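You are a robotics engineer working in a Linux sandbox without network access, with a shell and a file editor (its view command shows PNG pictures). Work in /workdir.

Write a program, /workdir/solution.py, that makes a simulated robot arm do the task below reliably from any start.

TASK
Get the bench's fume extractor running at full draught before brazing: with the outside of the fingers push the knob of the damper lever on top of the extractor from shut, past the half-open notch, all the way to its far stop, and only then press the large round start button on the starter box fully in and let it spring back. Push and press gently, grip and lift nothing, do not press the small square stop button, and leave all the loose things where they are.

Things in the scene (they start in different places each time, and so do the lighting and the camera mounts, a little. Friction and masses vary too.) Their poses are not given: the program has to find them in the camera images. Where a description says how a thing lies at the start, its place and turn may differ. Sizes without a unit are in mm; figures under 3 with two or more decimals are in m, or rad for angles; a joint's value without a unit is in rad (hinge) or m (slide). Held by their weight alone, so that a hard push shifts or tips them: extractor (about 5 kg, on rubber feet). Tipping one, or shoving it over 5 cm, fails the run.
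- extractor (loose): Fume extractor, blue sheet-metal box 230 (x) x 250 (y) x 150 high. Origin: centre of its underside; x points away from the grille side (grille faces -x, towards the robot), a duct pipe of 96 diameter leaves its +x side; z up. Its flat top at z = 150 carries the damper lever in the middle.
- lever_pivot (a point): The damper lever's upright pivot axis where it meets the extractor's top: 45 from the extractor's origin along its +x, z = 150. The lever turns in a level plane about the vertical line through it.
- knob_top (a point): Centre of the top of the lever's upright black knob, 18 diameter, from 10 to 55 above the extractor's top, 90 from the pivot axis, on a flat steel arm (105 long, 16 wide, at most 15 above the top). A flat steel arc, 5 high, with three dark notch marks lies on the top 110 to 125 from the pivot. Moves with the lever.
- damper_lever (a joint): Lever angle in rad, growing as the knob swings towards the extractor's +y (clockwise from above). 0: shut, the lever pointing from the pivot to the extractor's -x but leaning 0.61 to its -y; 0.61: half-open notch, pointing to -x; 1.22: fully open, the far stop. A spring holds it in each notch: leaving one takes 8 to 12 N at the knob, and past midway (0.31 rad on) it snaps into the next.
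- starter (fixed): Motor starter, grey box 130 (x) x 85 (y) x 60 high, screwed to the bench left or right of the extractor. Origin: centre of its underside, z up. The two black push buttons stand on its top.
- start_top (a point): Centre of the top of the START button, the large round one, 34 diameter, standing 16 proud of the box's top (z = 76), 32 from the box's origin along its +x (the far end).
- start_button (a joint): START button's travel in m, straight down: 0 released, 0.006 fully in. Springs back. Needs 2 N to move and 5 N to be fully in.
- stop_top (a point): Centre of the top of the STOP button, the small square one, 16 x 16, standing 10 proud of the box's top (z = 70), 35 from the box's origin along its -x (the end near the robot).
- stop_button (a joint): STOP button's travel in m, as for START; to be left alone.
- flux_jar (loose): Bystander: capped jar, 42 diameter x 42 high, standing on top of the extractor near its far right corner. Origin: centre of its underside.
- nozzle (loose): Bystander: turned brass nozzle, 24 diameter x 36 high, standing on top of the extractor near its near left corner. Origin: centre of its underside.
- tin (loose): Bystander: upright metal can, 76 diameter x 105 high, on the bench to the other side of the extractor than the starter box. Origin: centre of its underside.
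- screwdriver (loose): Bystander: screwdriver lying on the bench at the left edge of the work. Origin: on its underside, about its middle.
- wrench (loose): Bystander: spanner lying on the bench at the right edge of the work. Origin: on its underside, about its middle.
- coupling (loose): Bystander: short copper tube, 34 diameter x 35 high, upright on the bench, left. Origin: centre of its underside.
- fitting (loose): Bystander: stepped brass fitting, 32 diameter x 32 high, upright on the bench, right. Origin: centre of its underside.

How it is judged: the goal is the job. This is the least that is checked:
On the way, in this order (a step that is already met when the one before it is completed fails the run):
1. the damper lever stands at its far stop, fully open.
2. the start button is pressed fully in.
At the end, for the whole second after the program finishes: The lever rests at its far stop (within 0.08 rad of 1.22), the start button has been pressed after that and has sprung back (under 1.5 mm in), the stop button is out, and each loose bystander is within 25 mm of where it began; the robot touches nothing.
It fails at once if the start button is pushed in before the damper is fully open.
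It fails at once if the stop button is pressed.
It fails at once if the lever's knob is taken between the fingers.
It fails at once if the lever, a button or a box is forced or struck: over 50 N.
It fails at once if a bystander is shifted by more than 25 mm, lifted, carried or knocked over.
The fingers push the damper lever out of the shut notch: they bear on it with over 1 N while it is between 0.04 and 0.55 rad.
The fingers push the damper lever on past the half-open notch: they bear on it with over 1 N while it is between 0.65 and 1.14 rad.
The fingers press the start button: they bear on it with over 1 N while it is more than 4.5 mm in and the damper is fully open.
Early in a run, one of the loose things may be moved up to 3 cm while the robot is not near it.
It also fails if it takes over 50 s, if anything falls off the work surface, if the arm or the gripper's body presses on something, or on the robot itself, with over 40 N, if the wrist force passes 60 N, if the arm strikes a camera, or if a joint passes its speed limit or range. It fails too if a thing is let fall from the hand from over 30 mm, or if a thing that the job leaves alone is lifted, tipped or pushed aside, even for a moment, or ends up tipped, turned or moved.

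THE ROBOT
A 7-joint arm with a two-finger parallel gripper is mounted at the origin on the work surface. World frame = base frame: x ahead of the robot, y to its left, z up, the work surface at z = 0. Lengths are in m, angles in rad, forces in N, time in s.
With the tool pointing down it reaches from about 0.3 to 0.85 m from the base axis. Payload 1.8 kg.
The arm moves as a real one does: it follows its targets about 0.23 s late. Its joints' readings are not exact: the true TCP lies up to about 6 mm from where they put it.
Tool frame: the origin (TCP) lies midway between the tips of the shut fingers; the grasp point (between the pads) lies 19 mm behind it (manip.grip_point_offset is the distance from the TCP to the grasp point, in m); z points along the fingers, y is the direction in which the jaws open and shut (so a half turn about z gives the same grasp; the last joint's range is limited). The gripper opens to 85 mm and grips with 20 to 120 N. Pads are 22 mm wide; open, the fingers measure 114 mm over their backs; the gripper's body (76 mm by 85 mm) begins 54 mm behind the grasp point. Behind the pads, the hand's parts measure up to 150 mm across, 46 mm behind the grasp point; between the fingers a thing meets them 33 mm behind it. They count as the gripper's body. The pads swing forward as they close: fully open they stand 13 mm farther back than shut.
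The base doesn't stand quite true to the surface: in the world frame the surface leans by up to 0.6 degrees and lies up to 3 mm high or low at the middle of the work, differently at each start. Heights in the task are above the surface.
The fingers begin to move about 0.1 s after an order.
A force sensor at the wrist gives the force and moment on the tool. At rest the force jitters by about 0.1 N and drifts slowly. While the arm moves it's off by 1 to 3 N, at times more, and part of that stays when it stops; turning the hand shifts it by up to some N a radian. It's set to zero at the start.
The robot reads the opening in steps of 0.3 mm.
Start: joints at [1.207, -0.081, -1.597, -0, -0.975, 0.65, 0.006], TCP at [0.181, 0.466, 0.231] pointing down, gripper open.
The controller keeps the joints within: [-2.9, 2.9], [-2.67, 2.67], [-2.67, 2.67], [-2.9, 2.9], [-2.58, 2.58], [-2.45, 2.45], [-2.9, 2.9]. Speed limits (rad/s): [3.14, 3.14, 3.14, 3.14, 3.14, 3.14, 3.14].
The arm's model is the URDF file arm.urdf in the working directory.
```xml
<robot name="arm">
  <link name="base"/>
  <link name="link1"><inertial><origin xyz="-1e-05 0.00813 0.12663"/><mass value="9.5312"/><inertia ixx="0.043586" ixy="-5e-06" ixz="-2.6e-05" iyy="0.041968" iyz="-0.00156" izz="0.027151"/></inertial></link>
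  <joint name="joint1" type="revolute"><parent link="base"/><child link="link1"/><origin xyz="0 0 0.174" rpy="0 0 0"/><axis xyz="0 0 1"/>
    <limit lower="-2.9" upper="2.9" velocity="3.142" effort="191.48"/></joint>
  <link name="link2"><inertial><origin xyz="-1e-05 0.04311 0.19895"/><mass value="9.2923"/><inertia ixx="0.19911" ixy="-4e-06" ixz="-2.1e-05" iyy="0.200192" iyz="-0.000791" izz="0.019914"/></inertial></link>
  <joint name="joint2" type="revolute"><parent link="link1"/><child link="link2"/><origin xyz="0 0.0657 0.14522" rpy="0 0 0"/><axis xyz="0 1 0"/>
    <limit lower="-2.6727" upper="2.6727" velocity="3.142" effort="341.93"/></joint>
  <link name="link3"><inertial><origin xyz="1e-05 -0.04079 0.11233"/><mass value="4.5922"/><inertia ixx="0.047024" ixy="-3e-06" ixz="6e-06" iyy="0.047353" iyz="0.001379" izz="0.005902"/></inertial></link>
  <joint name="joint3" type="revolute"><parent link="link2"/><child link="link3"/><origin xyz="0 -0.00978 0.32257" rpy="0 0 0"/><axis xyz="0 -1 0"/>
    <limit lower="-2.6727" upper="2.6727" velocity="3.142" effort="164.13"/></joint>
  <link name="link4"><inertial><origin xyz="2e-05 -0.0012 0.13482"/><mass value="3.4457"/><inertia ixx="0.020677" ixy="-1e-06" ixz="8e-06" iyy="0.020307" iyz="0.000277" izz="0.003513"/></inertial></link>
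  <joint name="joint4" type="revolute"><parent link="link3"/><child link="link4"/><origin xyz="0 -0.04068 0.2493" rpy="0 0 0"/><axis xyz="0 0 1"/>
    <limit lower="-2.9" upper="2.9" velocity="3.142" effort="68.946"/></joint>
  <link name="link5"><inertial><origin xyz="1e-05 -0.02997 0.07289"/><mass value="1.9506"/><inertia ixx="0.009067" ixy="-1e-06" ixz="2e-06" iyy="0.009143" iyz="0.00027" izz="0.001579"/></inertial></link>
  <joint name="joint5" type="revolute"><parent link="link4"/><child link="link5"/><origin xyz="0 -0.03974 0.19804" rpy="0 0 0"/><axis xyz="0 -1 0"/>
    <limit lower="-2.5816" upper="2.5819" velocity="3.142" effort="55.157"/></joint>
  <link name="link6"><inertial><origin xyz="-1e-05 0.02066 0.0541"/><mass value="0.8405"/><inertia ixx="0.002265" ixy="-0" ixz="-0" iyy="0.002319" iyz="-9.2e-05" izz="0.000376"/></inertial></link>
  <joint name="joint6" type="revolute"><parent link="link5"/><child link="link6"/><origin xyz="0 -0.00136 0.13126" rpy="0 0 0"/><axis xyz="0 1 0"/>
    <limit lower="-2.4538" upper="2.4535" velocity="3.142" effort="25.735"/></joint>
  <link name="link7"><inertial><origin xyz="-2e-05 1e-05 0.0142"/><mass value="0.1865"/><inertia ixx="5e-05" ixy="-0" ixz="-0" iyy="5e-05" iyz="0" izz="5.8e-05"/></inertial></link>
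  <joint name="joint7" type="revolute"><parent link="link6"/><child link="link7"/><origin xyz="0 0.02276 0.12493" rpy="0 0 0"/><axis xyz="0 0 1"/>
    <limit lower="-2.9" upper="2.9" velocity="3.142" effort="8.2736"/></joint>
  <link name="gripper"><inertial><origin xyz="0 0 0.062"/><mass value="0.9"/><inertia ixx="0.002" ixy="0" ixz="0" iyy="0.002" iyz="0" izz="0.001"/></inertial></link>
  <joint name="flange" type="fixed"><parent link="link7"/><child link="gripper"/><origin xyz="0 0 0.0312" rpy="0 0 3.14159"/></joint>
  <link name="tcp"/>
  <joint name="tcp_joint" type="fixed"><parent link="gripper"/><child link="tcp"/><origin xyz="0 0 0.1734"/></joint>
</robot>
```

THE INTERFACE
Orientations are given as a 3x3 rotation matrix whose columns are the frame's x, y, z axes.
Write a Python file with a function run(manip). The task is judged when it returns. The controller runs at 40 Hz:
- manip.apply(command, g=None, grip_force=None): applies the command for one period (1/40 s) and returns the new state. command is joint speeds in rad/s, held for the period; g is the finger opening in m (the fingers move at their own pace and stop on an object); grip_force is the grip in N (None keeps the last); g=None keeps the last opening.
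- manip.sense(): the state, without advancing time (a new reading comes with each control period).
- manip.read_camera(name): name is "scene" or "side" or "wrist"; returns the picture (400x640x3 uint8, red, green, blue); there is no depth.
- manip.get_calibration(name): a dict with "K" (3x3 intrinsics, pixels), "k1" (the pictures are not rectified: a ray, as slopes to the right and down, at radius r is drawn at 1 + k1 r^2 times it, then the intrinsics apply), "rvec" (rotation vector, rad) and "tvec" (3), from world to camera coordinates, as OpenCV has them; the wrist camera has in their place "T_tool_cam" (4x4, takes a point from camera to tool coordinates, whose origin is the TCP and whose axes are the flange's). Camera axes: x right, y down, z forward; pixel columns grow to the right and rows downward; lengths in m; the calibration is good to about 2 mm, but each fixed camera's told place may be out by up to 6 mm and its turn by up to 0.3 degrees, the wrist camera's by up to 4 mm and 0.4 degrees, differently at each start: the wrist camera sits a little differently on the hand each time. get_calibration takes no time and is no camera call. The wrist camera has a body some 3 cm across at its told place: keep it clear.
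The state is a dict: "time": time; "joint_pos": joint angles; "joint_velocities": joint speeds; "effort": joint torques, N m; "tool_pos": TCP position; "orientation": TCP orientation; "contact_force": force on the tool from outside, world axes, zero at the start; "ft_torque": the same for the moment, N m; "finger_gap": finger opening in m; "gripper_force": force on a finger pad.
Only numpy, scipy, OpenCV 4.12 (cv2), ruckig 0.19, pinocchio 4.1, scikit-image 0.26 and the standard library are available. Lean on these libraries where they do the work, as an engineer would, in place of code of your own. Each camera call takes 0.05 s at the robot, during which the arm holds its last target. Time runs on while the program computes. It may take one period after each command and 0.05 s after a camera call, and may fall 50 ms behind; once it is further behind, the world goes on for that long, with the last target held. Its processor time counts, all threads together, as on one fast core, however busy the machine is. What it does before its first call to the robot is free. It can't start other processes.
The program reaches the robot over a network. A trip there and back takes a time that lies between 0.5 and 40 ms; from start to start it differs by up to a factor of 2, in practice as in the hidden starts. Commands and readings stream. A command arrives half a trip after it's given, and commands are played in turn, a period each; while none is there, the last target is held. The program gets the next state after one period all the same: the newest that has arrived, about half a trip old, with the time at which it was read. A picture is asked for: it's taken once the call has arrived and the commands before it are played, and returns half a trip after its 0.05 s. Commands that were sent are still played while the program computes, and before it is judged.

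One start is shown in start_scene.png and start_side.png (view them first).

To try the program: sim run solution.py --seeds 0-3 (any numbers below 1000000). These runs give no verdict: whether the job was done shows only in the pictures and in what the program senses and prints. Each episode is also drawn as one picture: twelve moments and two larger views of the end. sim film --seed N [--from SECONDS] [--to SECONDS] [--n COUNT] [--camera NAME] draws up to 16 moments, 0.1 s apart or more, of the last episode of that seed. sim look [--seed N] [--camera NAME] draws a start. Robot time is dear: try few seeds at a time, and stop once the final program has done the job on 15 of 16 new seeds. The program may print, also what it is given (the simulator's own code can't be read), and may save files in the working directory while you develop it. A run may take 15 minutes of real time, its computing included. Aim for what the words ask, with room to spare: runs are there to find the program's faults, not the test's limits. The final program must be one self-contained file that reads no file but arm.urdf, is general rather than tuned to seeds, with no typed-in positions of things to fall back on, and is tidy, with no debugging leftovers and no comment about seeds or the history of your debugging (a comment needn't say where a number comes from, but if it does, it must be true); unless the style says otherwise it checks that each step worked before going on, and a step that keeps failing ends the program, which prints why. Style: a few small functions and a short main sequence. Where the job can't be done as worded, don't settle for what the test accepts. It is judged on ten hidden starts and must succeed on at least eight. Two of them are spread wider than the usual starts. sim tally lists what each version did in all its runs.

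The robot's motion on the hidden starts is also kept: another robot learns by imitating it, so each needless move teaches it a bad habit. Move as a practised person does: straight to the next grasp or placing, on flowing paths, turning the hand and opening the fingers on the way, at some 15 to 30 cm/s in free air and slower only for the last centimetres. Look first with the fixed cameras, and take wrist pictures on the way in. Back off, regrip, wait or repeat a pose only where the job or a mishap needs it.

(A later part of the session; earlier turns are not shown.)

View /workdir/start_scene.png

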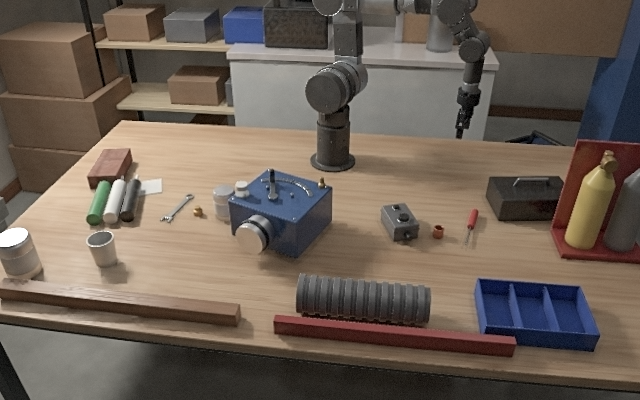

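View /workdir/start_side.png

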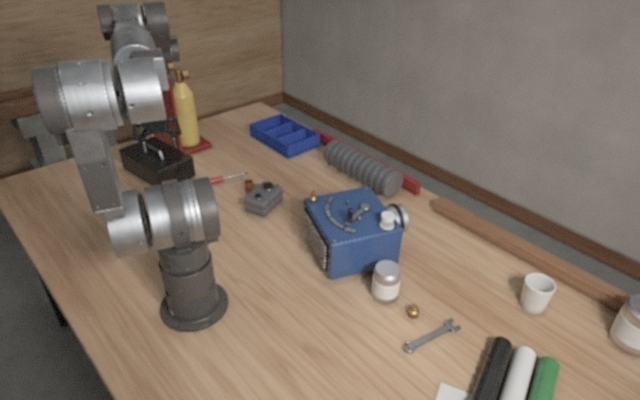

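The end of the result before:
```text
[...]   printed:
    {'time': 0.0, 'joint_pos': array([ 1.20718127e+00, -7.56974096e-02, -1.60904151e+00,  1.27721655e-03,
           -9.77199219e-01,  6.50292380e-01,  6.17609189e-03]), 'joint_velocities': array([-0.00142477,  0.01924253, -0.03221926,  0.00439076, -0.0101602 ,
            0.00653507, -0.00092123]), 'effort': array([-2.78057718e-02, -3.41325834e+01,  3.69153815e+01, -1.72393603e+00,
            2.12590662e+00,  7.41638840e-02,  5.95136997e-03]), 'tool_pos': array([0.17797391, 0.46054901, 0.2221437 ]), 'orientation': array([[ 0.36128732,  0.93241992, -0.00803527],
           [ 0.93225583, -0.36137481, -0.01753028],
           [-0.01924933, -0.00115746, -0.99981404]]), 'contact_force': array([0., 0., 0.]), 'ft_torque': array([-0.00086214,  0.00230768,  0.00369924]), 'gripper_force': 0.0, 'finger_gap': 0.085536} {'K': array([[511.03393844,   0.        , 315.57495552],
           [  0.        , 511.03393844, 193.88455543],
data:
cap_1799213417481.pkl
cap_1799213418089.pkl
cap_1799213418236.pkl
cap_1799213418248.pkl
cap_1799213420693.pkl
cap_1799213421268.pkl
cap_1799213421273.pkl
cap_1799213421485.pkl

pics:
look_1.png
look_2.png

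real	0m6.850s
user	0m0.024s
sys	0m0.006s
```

```bash
cd /workdir; cat > dev/mont.py <<'E'
import pickle,glob,cv2,numpy as np
fs=sorted(glob.glob('data/cap_*.pkl'))
D=[pickle.load(open(f,'rb')) for f in fs]
for n,(x0,x1,y0,y1) in (('scene',(160,500,130,300)),('side',(170,510,140,340))):
    ims=[cv2.resize(d[n][y0:y1,x0:x1,::-1],None,fx=2.5,fy=2.5,interpolation=cv2.INTER_CUBIC) for d in D]
    cv2.imwrite('pics/m_%s.png'%n,np.vstack([np.hstack(ims[i:i+2]) for i in range(0,8,2)]))
    c=D[0]['c_'+n];R=cv2.Rodrigues(c['rvec'])[0];print(-R.T@c['tvec'],R[2])
E
python3 dev/mont.py
```

View /workdir/pics/m_scene.png

View /workdir/pics/m_side.png

```text
[1.80309768 0.16232879 0.99184091] [-0.83305421 -0.10041228 -0.54400189]
[-0.35920151 -0.91782655  1.02100675] [ 0.55503504  0.59636548 -0.57990027]
```

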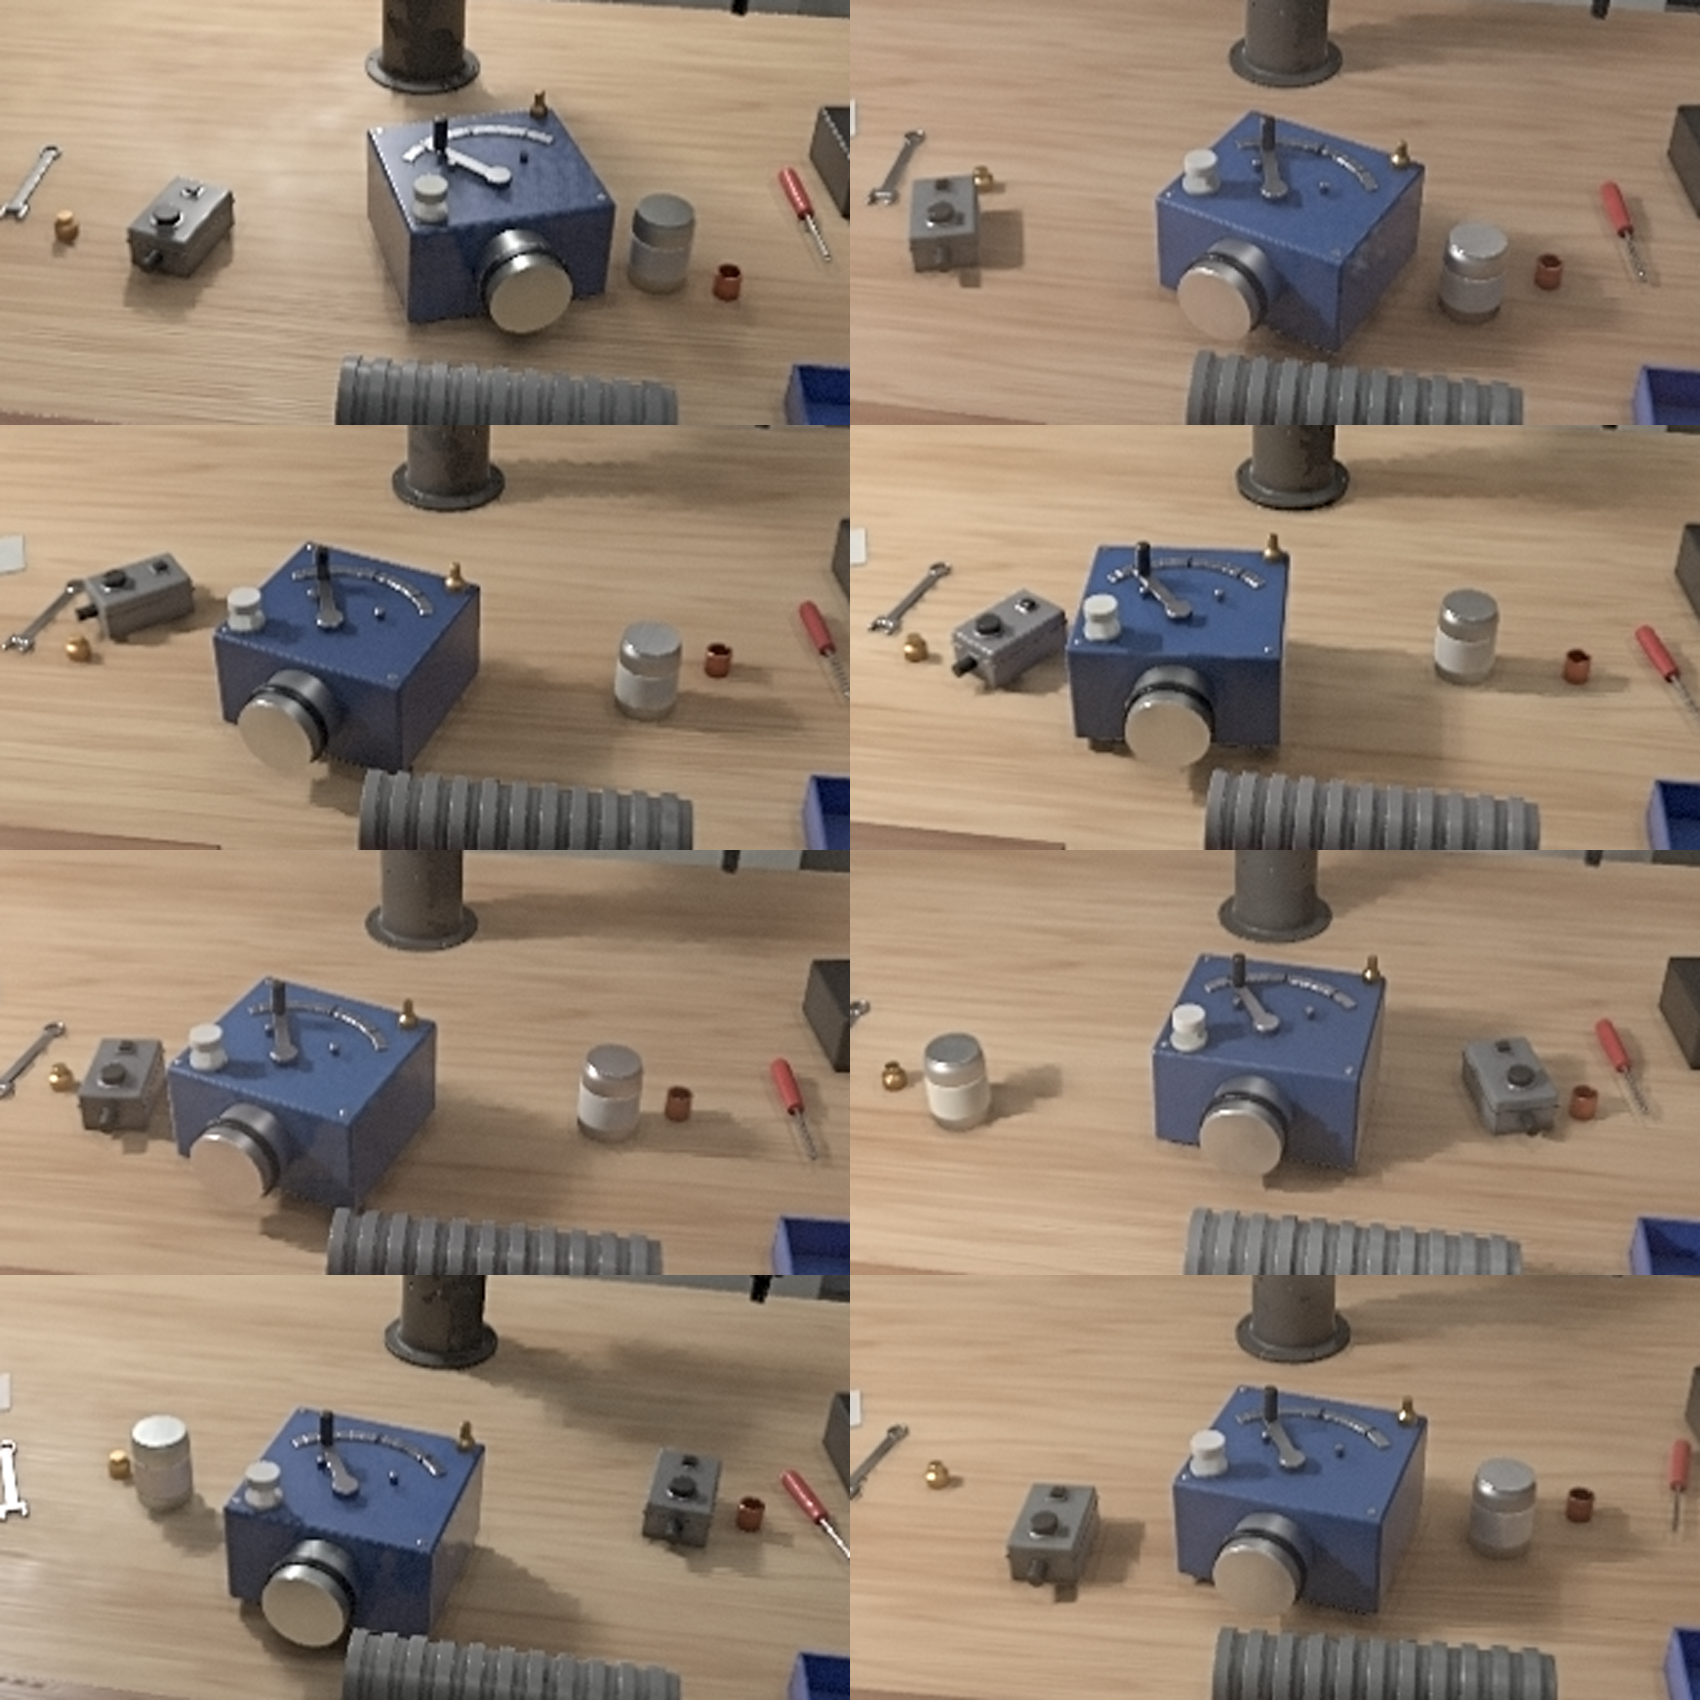

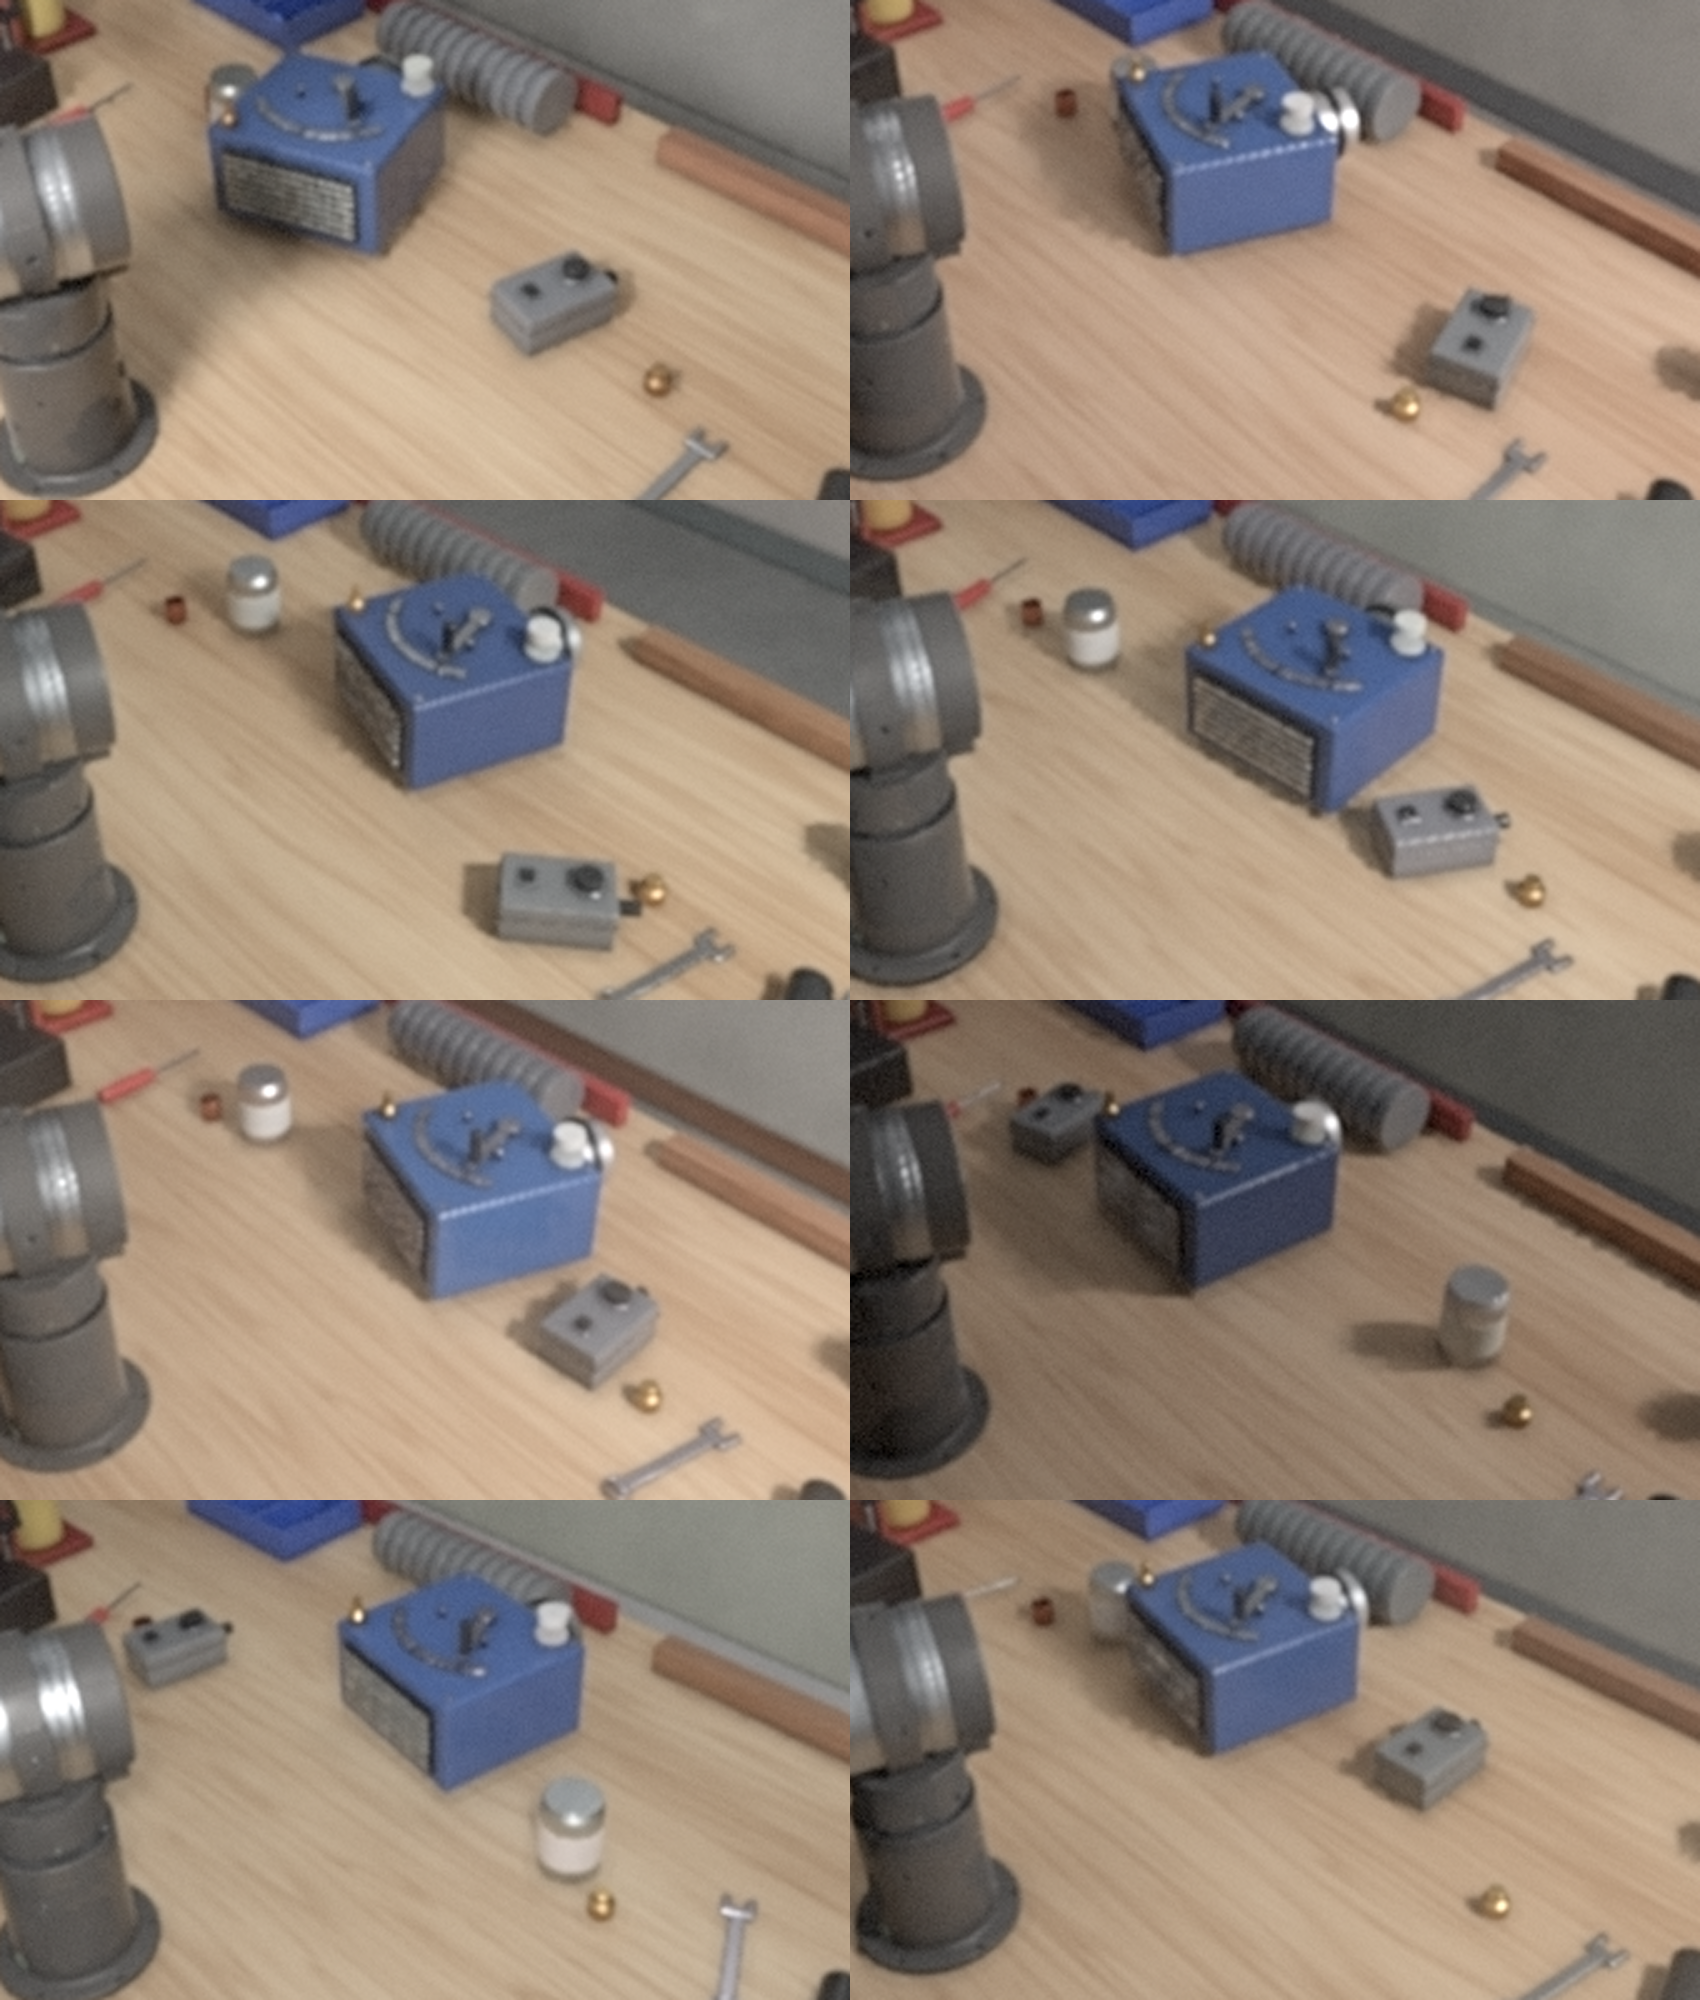

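```bash
cd /workdir; cat > dev/ortho.py <<'E'
import pickle,glob,cv2,numpy as np
fs=sorted(glob.glob('data/cap_*.pkl'))
D=[pickle.load(open(f,'rb')) for f in fs]
def ortho(d,n,z):
    c=d['c_'+n];X,Y=np.meshgrid(np.arange(.2,.9,.003),np.arange(-.65,.65,.003),indexing='ij')
    P=np.stack([X,Y,0*X+z],-1).reshape(-1,3)
    uv=cv2.projectPoints(P,c['rvec'],c['tvec'],c['K'],np.array([c['k1'],0,0,0]))[0].reshape(*X.shape,2).astype('f4')
    return cv2.remap(d[n],uv,None,cv2.INTER_LINEAR)
rows=[]
for d in D:
    r=[]
    for n in('scene','side'):
        o=ortho(d,n,.065);f=o.astype(float)+4
        b=np.log(f[...,2]/f[...,0]); print(n,np.median(b).round(2),np.percentile(b,98).round(2),np.median(f),end=' ')
        r+=[o[...,::-1],cv2.applyColorMap(np.clip((b+.7)/1.6*255,0,255).astype('u1'),cv2.COLORMAP_TURBO)]
    print();rows.append(np.hstack(r))
cv2.imwrite('pics/o.png',np.vstack(rows))
E
python3 dev/ortho.py
```

View /workdir/pics/o.png

```text
scene -0.28 0.86 141.0 side -0.3 0.94 133.0 
scene -0.32 0.58 132.0 side -0.31 0.82 138.0 
scene -0.33 0.7 131.0 side -0.3 0.8 136.0 
scene -0.33 0.77 143.0 side -0.28 0.87 134.0 
scene -0.34 0.7 133.0 side -0.3 0.68 145.0 
scene -0.33 0.74 139.0 side -0.31 0.81 96.0 
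scene -0.27 0.83 135.0 side -0.27 0.9 139.0 
scene -0.35 0.79 135.0 side -0.3 0.77 132.0
```

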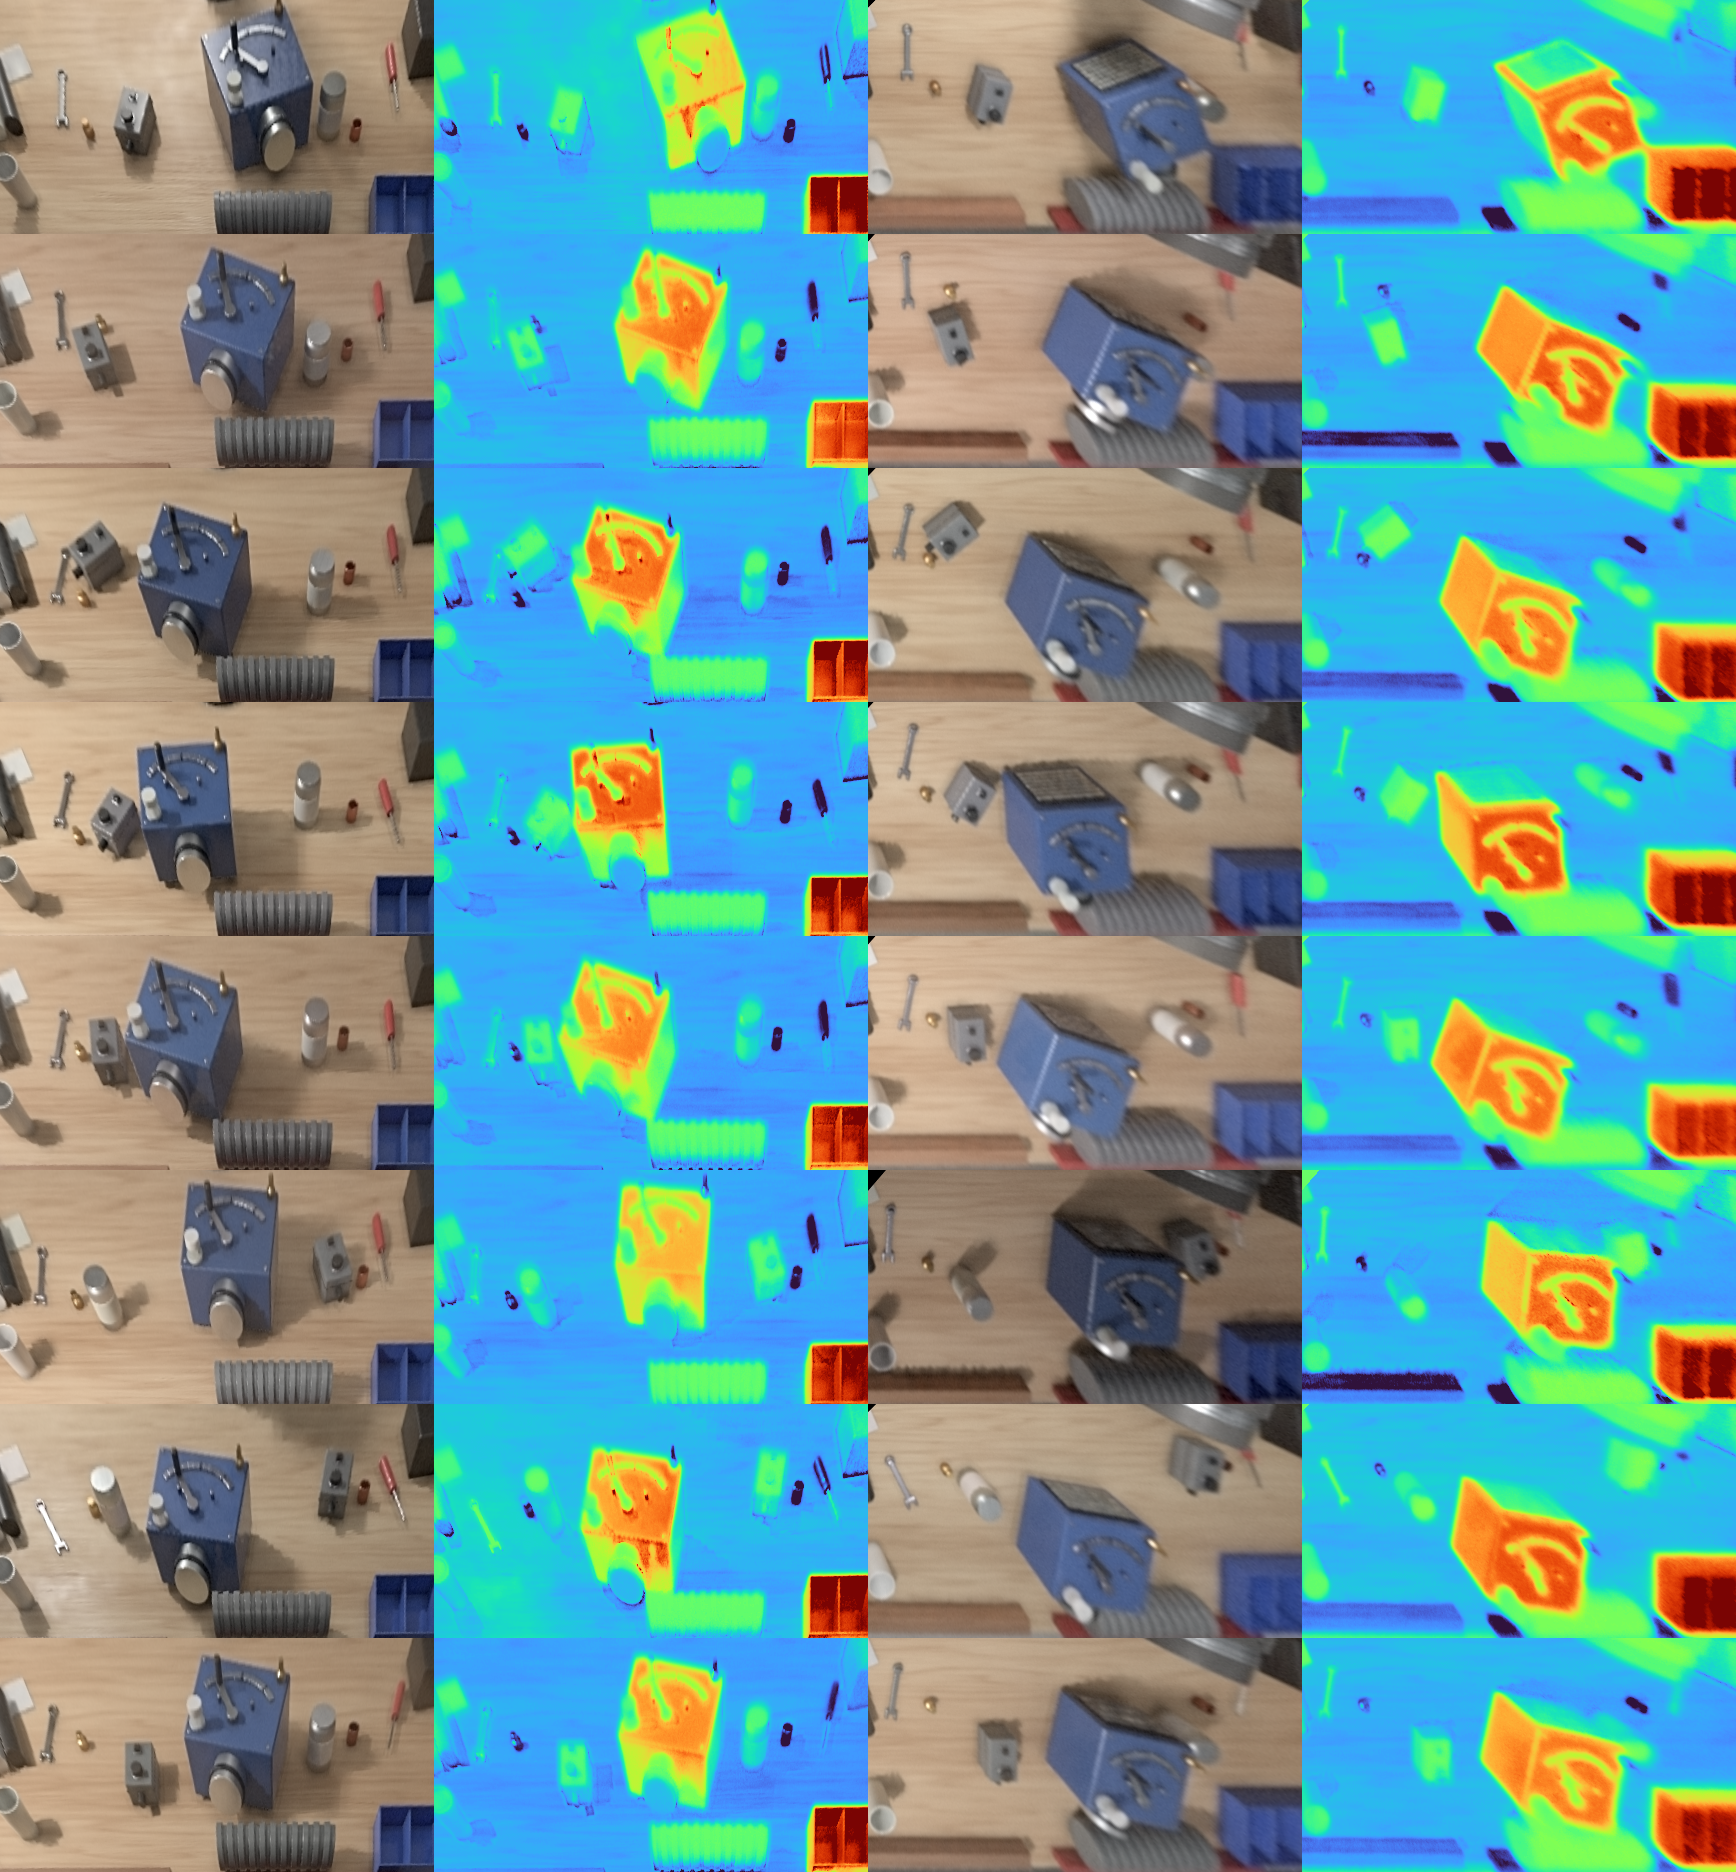

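```bash
cd /workdir; cat > dev/vis.py <<'E'
import cv2, numpy as np
from collections import namedtuple
cv2.setNumThreads(1)
TOP_Z=.150; PIVOT=np.array([.045,0.]); KNOB_R=.090; LEAN=.61
View = namedtuple("View", "blue light K k1 R t")

def make_view(image, cal, R, t):
    rgb = image.astype(np.float32) + 6.0
    return View(cv2.log(rgb[..., 2] / rgb[..., 0]), cv2.log(cv2.cvtColor(rgb, cv2.COLOR_RGB2GRAY)), cal["K"], cal["k1"], R, t)

def sample(view, layer, points):
    cam = points @ view.R.T + view.t
    ray = cam[..., :2] / cam[..., 2:]
    ray *= 1 + view.k1 * np.minimum((ray ** 2).sum(-1, keepdims=True), 2.0)
    pixels = ray @ view.K[:2, :2].T + view.K[:2, 2]
    return cv2.remap(layer, pixels.astype(np.float32), None, cv2.INTER_LINEAR, borderValue=np.nan)

def grid(centre, half, cell):
    nx,ny=np.round(np.broadcast_to(half,2)/cell).astype(int)
    x, y = np.meshgrid(np.arange(-nx,nx+1)*cell, np.arange(-ny,ny+1)*cell, indexing="ij")
    return np.stack([x+centre[0], y+centre[1], np.full_like(x, centre[2])], -1)

def local(half, cell, yaw):
    g=grid((0,0,0),half,cell); c,s=np.cos(yaw),np.sin(yaw)
    return c*g[...,0]+s*g[...,1], -s*g[...,0]+c*g[...,1]

def ext_template(cell,yaw):
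    x,y=local(.19,cell,yaw)
    top=(abs(x)<.115)&(abs(y)<.125); ring=(abs(x)<.14)&(abs(y)<.15)&~top
    r=np.hypot(x-.045,y); a=np.arctan2(y,.045-x)
    steel=((abs(r-.1175)<.0075)&(abs(a)<.75))|((r<.105)&(abs(r*np.sin(a+.61))<.008)&(abs(a+.61)<1.5))|(r<.014)
    paint=top&~steel
    return (paint/paint.sum()-.75*ring/ring.sum()-.25*steel/steel.sum()).astype('f4')

def st_templates(cell,yaw):
    x,y=local(.1,cell,yaw)
    top=(abs(x)<.065)&(abs(y)<.0425); ring=(abs(x)<.085)&(abs(y)<.0625)&~top
    start=np.hypot(x-.032,y)<.016; stop=np.maximum(abs(x+.035),abs(y))<.008
    lid=(abs(x)<.06)&(abs(y)<.037)&~start&~stop
    return (top/top.sum()-ring/ring.sum()).astype('f4'),(lid/lid.sum()-.7*start/start.sum()-.3*stop/stop.sum()).astype('f4')
YAWS=np.radians(np.arange(-75,76,5))
ET=[ext_template(.005,y) for y in YAWS]; ST=[st_templates(.004,y) for y in YAWS]
def corr(m,t): return cv2.filter2D(m,-1,t,borderType=cv2.BORDER_CONSTANT)
def coarse(views):
    g=grid((.53,0,.15),(.36,.5),.005)
    m=np.min([np.nan_to_num(np.clip((sample(v,v.blue,g)-.1)/.3,0,1)) for v in views],0)
    S=np.array([corr(m,t) for t in ET]); k,i,j=np.unravel_index(S.argmax(),S.shape)
    ext=(g[i,j,0],g[i,j,1],YAWS[k],S.max())
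    g=grid((.53,0,.06),(.32,.6),.004)
    grey=np.mean([np.nan_to_num(np.clip(1-abs(sample(v,v.blue,g)-.03)/.3,0,1)) for v in views],0)
    light=np.mean([np.nan_to_num(sample(v,v.light,g+(0,0,.01)),nan=4.8) for v in views],0)
    S=np.array([np.maximum(corr(grey,a),0)*corr(light,b) for a,b in ST]); k,i,j=np.unravel_index(S.argmax(),S.shape)
    M=S.max(0); best=M.max(); M[max(i-20,0):i+20,max(j-20,0):j+20]=0
    return ext,(g[i,j,0],g[i,j,1],YAWS[k],best,M.max())
def fixed(d):
    return [make_view(d[n],d['c_'+n],cv2.Rodrigues(d['c_'+n]['rvec'])[0],d['c_'+n]['tvec']) for n in('scene','side')]
if __name__=='__main__':
    import pickle,glob,time
    np.set_printoptions(precision=3,suppress=True)
    ims=[]
    for f in sorted(glob.glob('data/cap_*.pkl')):
        d=pickle.load(open(f,'rb'));t=time.process_time();e,s=coarse(fixed(d));print(np.array(e),np.array(s),time.process_time()-t)
        c=d['c_scene'];im=cv2.resize(d['scene'][...,::-1],None,fx=2.5,fy=2.5)
        for p,(a,b,z) in((e,(.115,.125,.15)),(s,(.065,.0425,.06))):
            R=cv2.Rodrigues(np.array([0,0,p[2]]))[0];P=np.array([[a,b,z],[a,-b,z],[-a,-b,z],[-a,b,z]])@R.T+(p[0],p[1],0)
            uv=cv2.projectPoints(P,c['rvec'],c['tvec'],c['K'],np.array([c['k1'],0,0,0]))[0]
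            cv2.polylines(im,[((uv+.5)*2.5).astype('i4')],True,(0,255,0))
        ims.append(im[350:700,400:1250])
    cv2.imwrite('pics/o.png',np.vstack([np.hstack(ims[i:i+2]) for i in range(0,8,2)]))
E
python3 dev/vis.py
```

View /workdir/pics/o.png

```text
[0.495 0.125 0.436 0.243] [0.834 0.3   0.    0.561 0.486] 0.32297165400000005
[ 0.54   0.075 -0.436  0.537] [0.834 0.308 0.    0.444 0.312] 0.20770498000000004
[ 0.59  -0.05  -0.349  0.629] [0.834 0.304 0.    0.488 0.442] 0.20240410800000008
[ 0.56  -0.075  0.     0.596] [0.834 0.3   0.    0.56  0.53 ] 0.20399498900000013
[ 0.56  -0.08  -0.349  0.56 ] [0.83  0.3   0.    0.427 0.341] 0.20516073899999987
[ 0.505  0.055 -0.087  0.469] [0.834 0.304 0.    0.485 0.456] 0.19640827500000002
[ 0.585 -0.04  -0.175  0.609] [0.834 0.296 0.    0.499 0.383] 0.197050846
[ 0.535  0.075 -0.262  0.552] [0.834 0.308 0.    0.454 0.323] 0.1961287749999998
```

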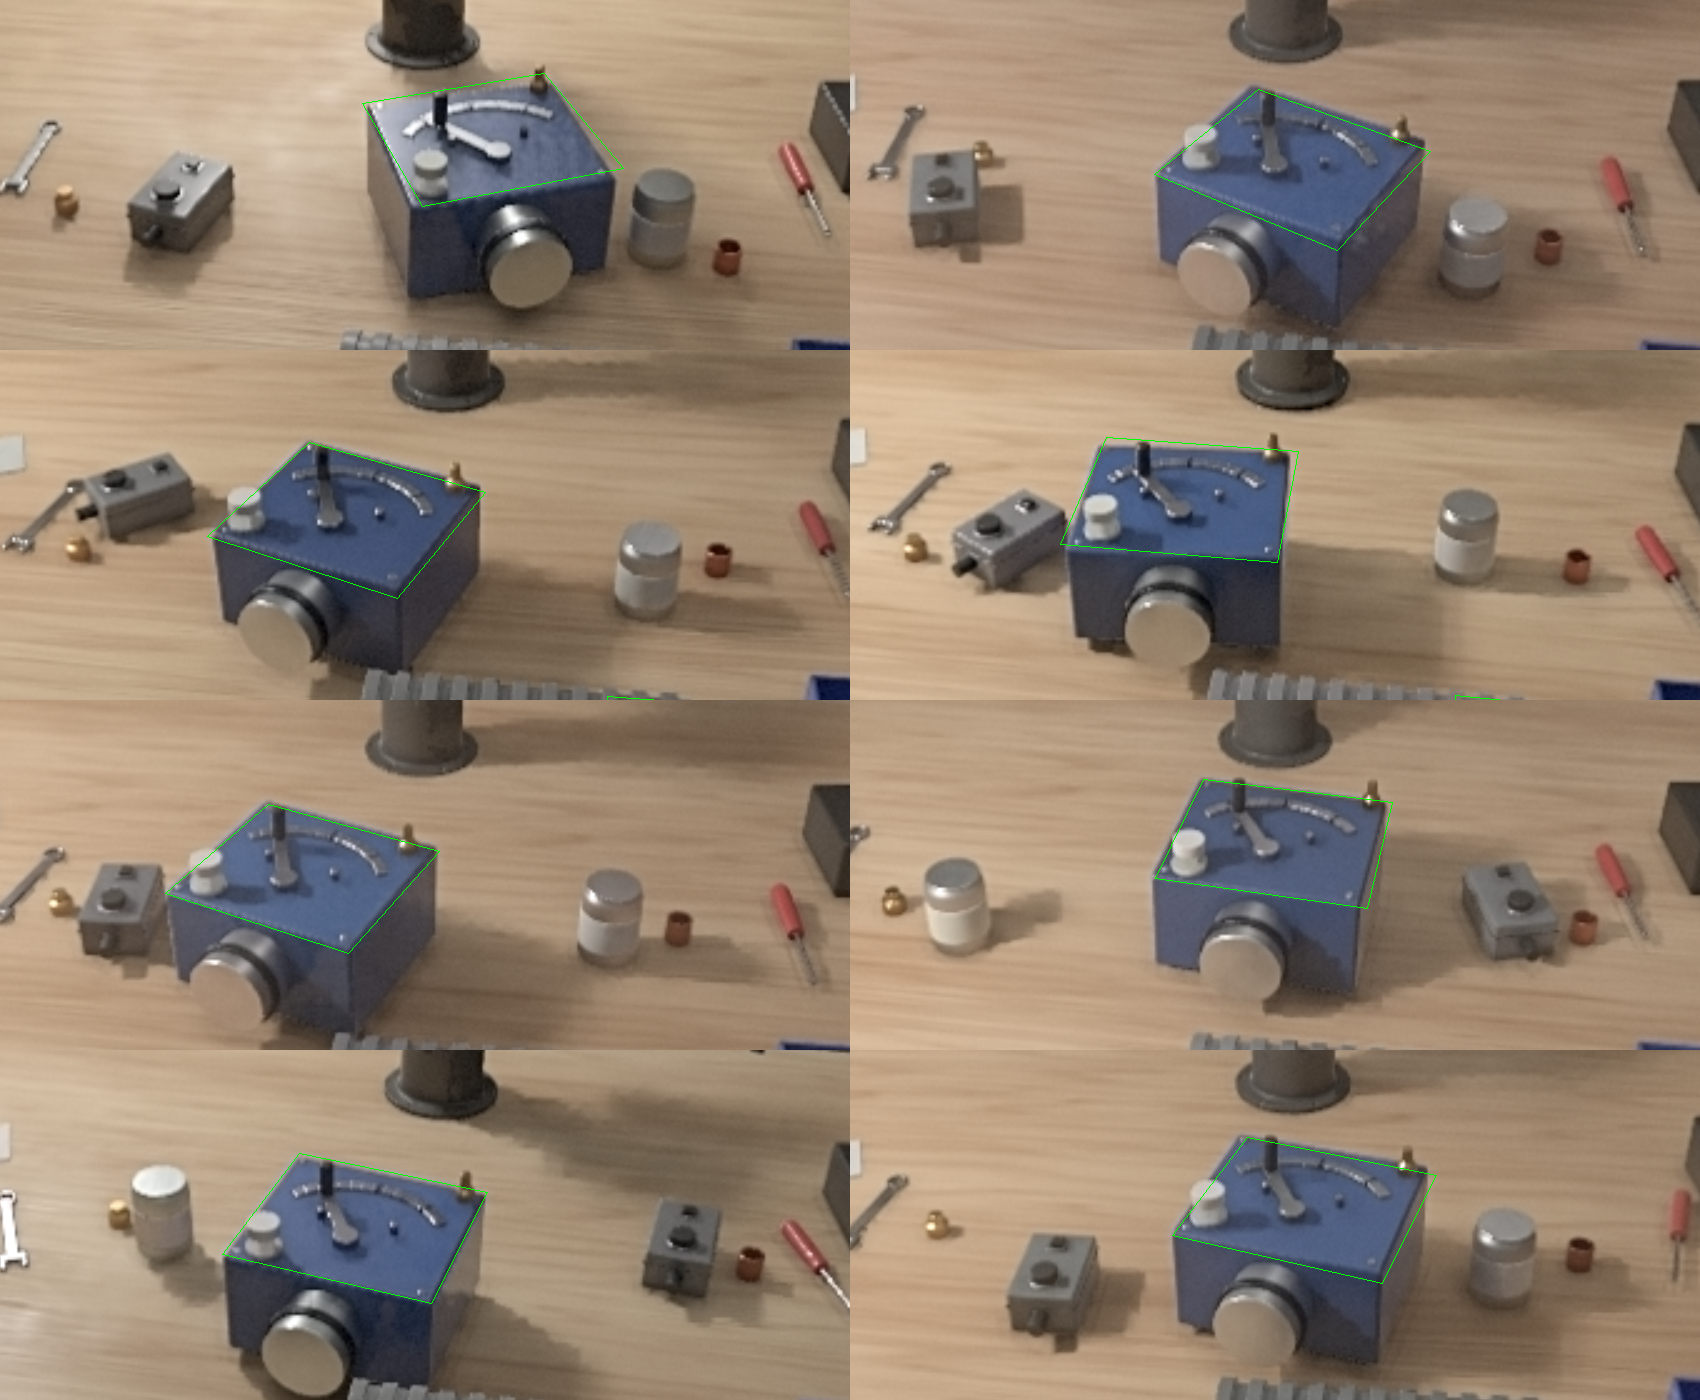

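```bash
cd /workdir; python3 - <<'E'
s=open('dev/vis.py').read()
s=s.replace("borderType=cv2.BORDER_CONSTANT","borderType=cv2.BORDER_REPLICATE")
s=s.replace("""    light=np.mean([np.nan_to_num(sample(v,v.light,g+(0,0,.01)),nan=4.8) for v in views],0)
    S=np.array([np.maximum(corr(grey,a),0)*corr(light,b) for a,b in ST]);""","""    disc=cv2.getStructuringElement(cv2.MORPH_ELLIPSE,(15,15))
    light=-np.mean([np.minimum(cv2.morphologyEx(np.nan_to_num(sample(v,v.light,g+(0,0,.01))),cv2.MORPH_BLACKHAT,disc),.6) for v in views],0)
    S=np.array([np.maximum(corr(grey,a),0)*corr(light,b) for a,b in ST]);""")
open('dev/vis.py','w').write(s)
E
python3 dev/vis.py
```

View /workdir/pics/o.png

```text
[0.495 0.125 0.436 0.243] [ 0.514 -0.264 -0.175  0.123  0.044] 0.327097186
[ 0.54   0.075 -0.436  0.537] [ 0.53  -0.384  0.349  0.239  0.027] 0.23676417100000002
[ 0.59  -0.05  -0.349  0.629] [ 0.414 -0.384 -0.785  0.195  0.038] 0.224343536
[ 0.56  -0.075  0.     0.596] [ 0.51  -0.324 -0.436  0.136  0.033] 0.22161143500000002
[ 0.56  -0.08  -0.349  0.56 ] [ 0.514 -0.34   0.087  0.195  0.026] 0.2208161850000001
[ 0.505  0.055 -0.087  0.469] [0.454 0.352 0.262 0.192 0.029] 0.22171401499999988
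[ 0.585 -0.04  -0.175  0.609] [ 0.398  0.364 -0.175  0.198  0.029] 0.21709410399999984
[ 0.535  0.075 -0.262  0.552] [ 0.57  -0.24   0.     0.187  0.03 ] 0.21428734300000007
```

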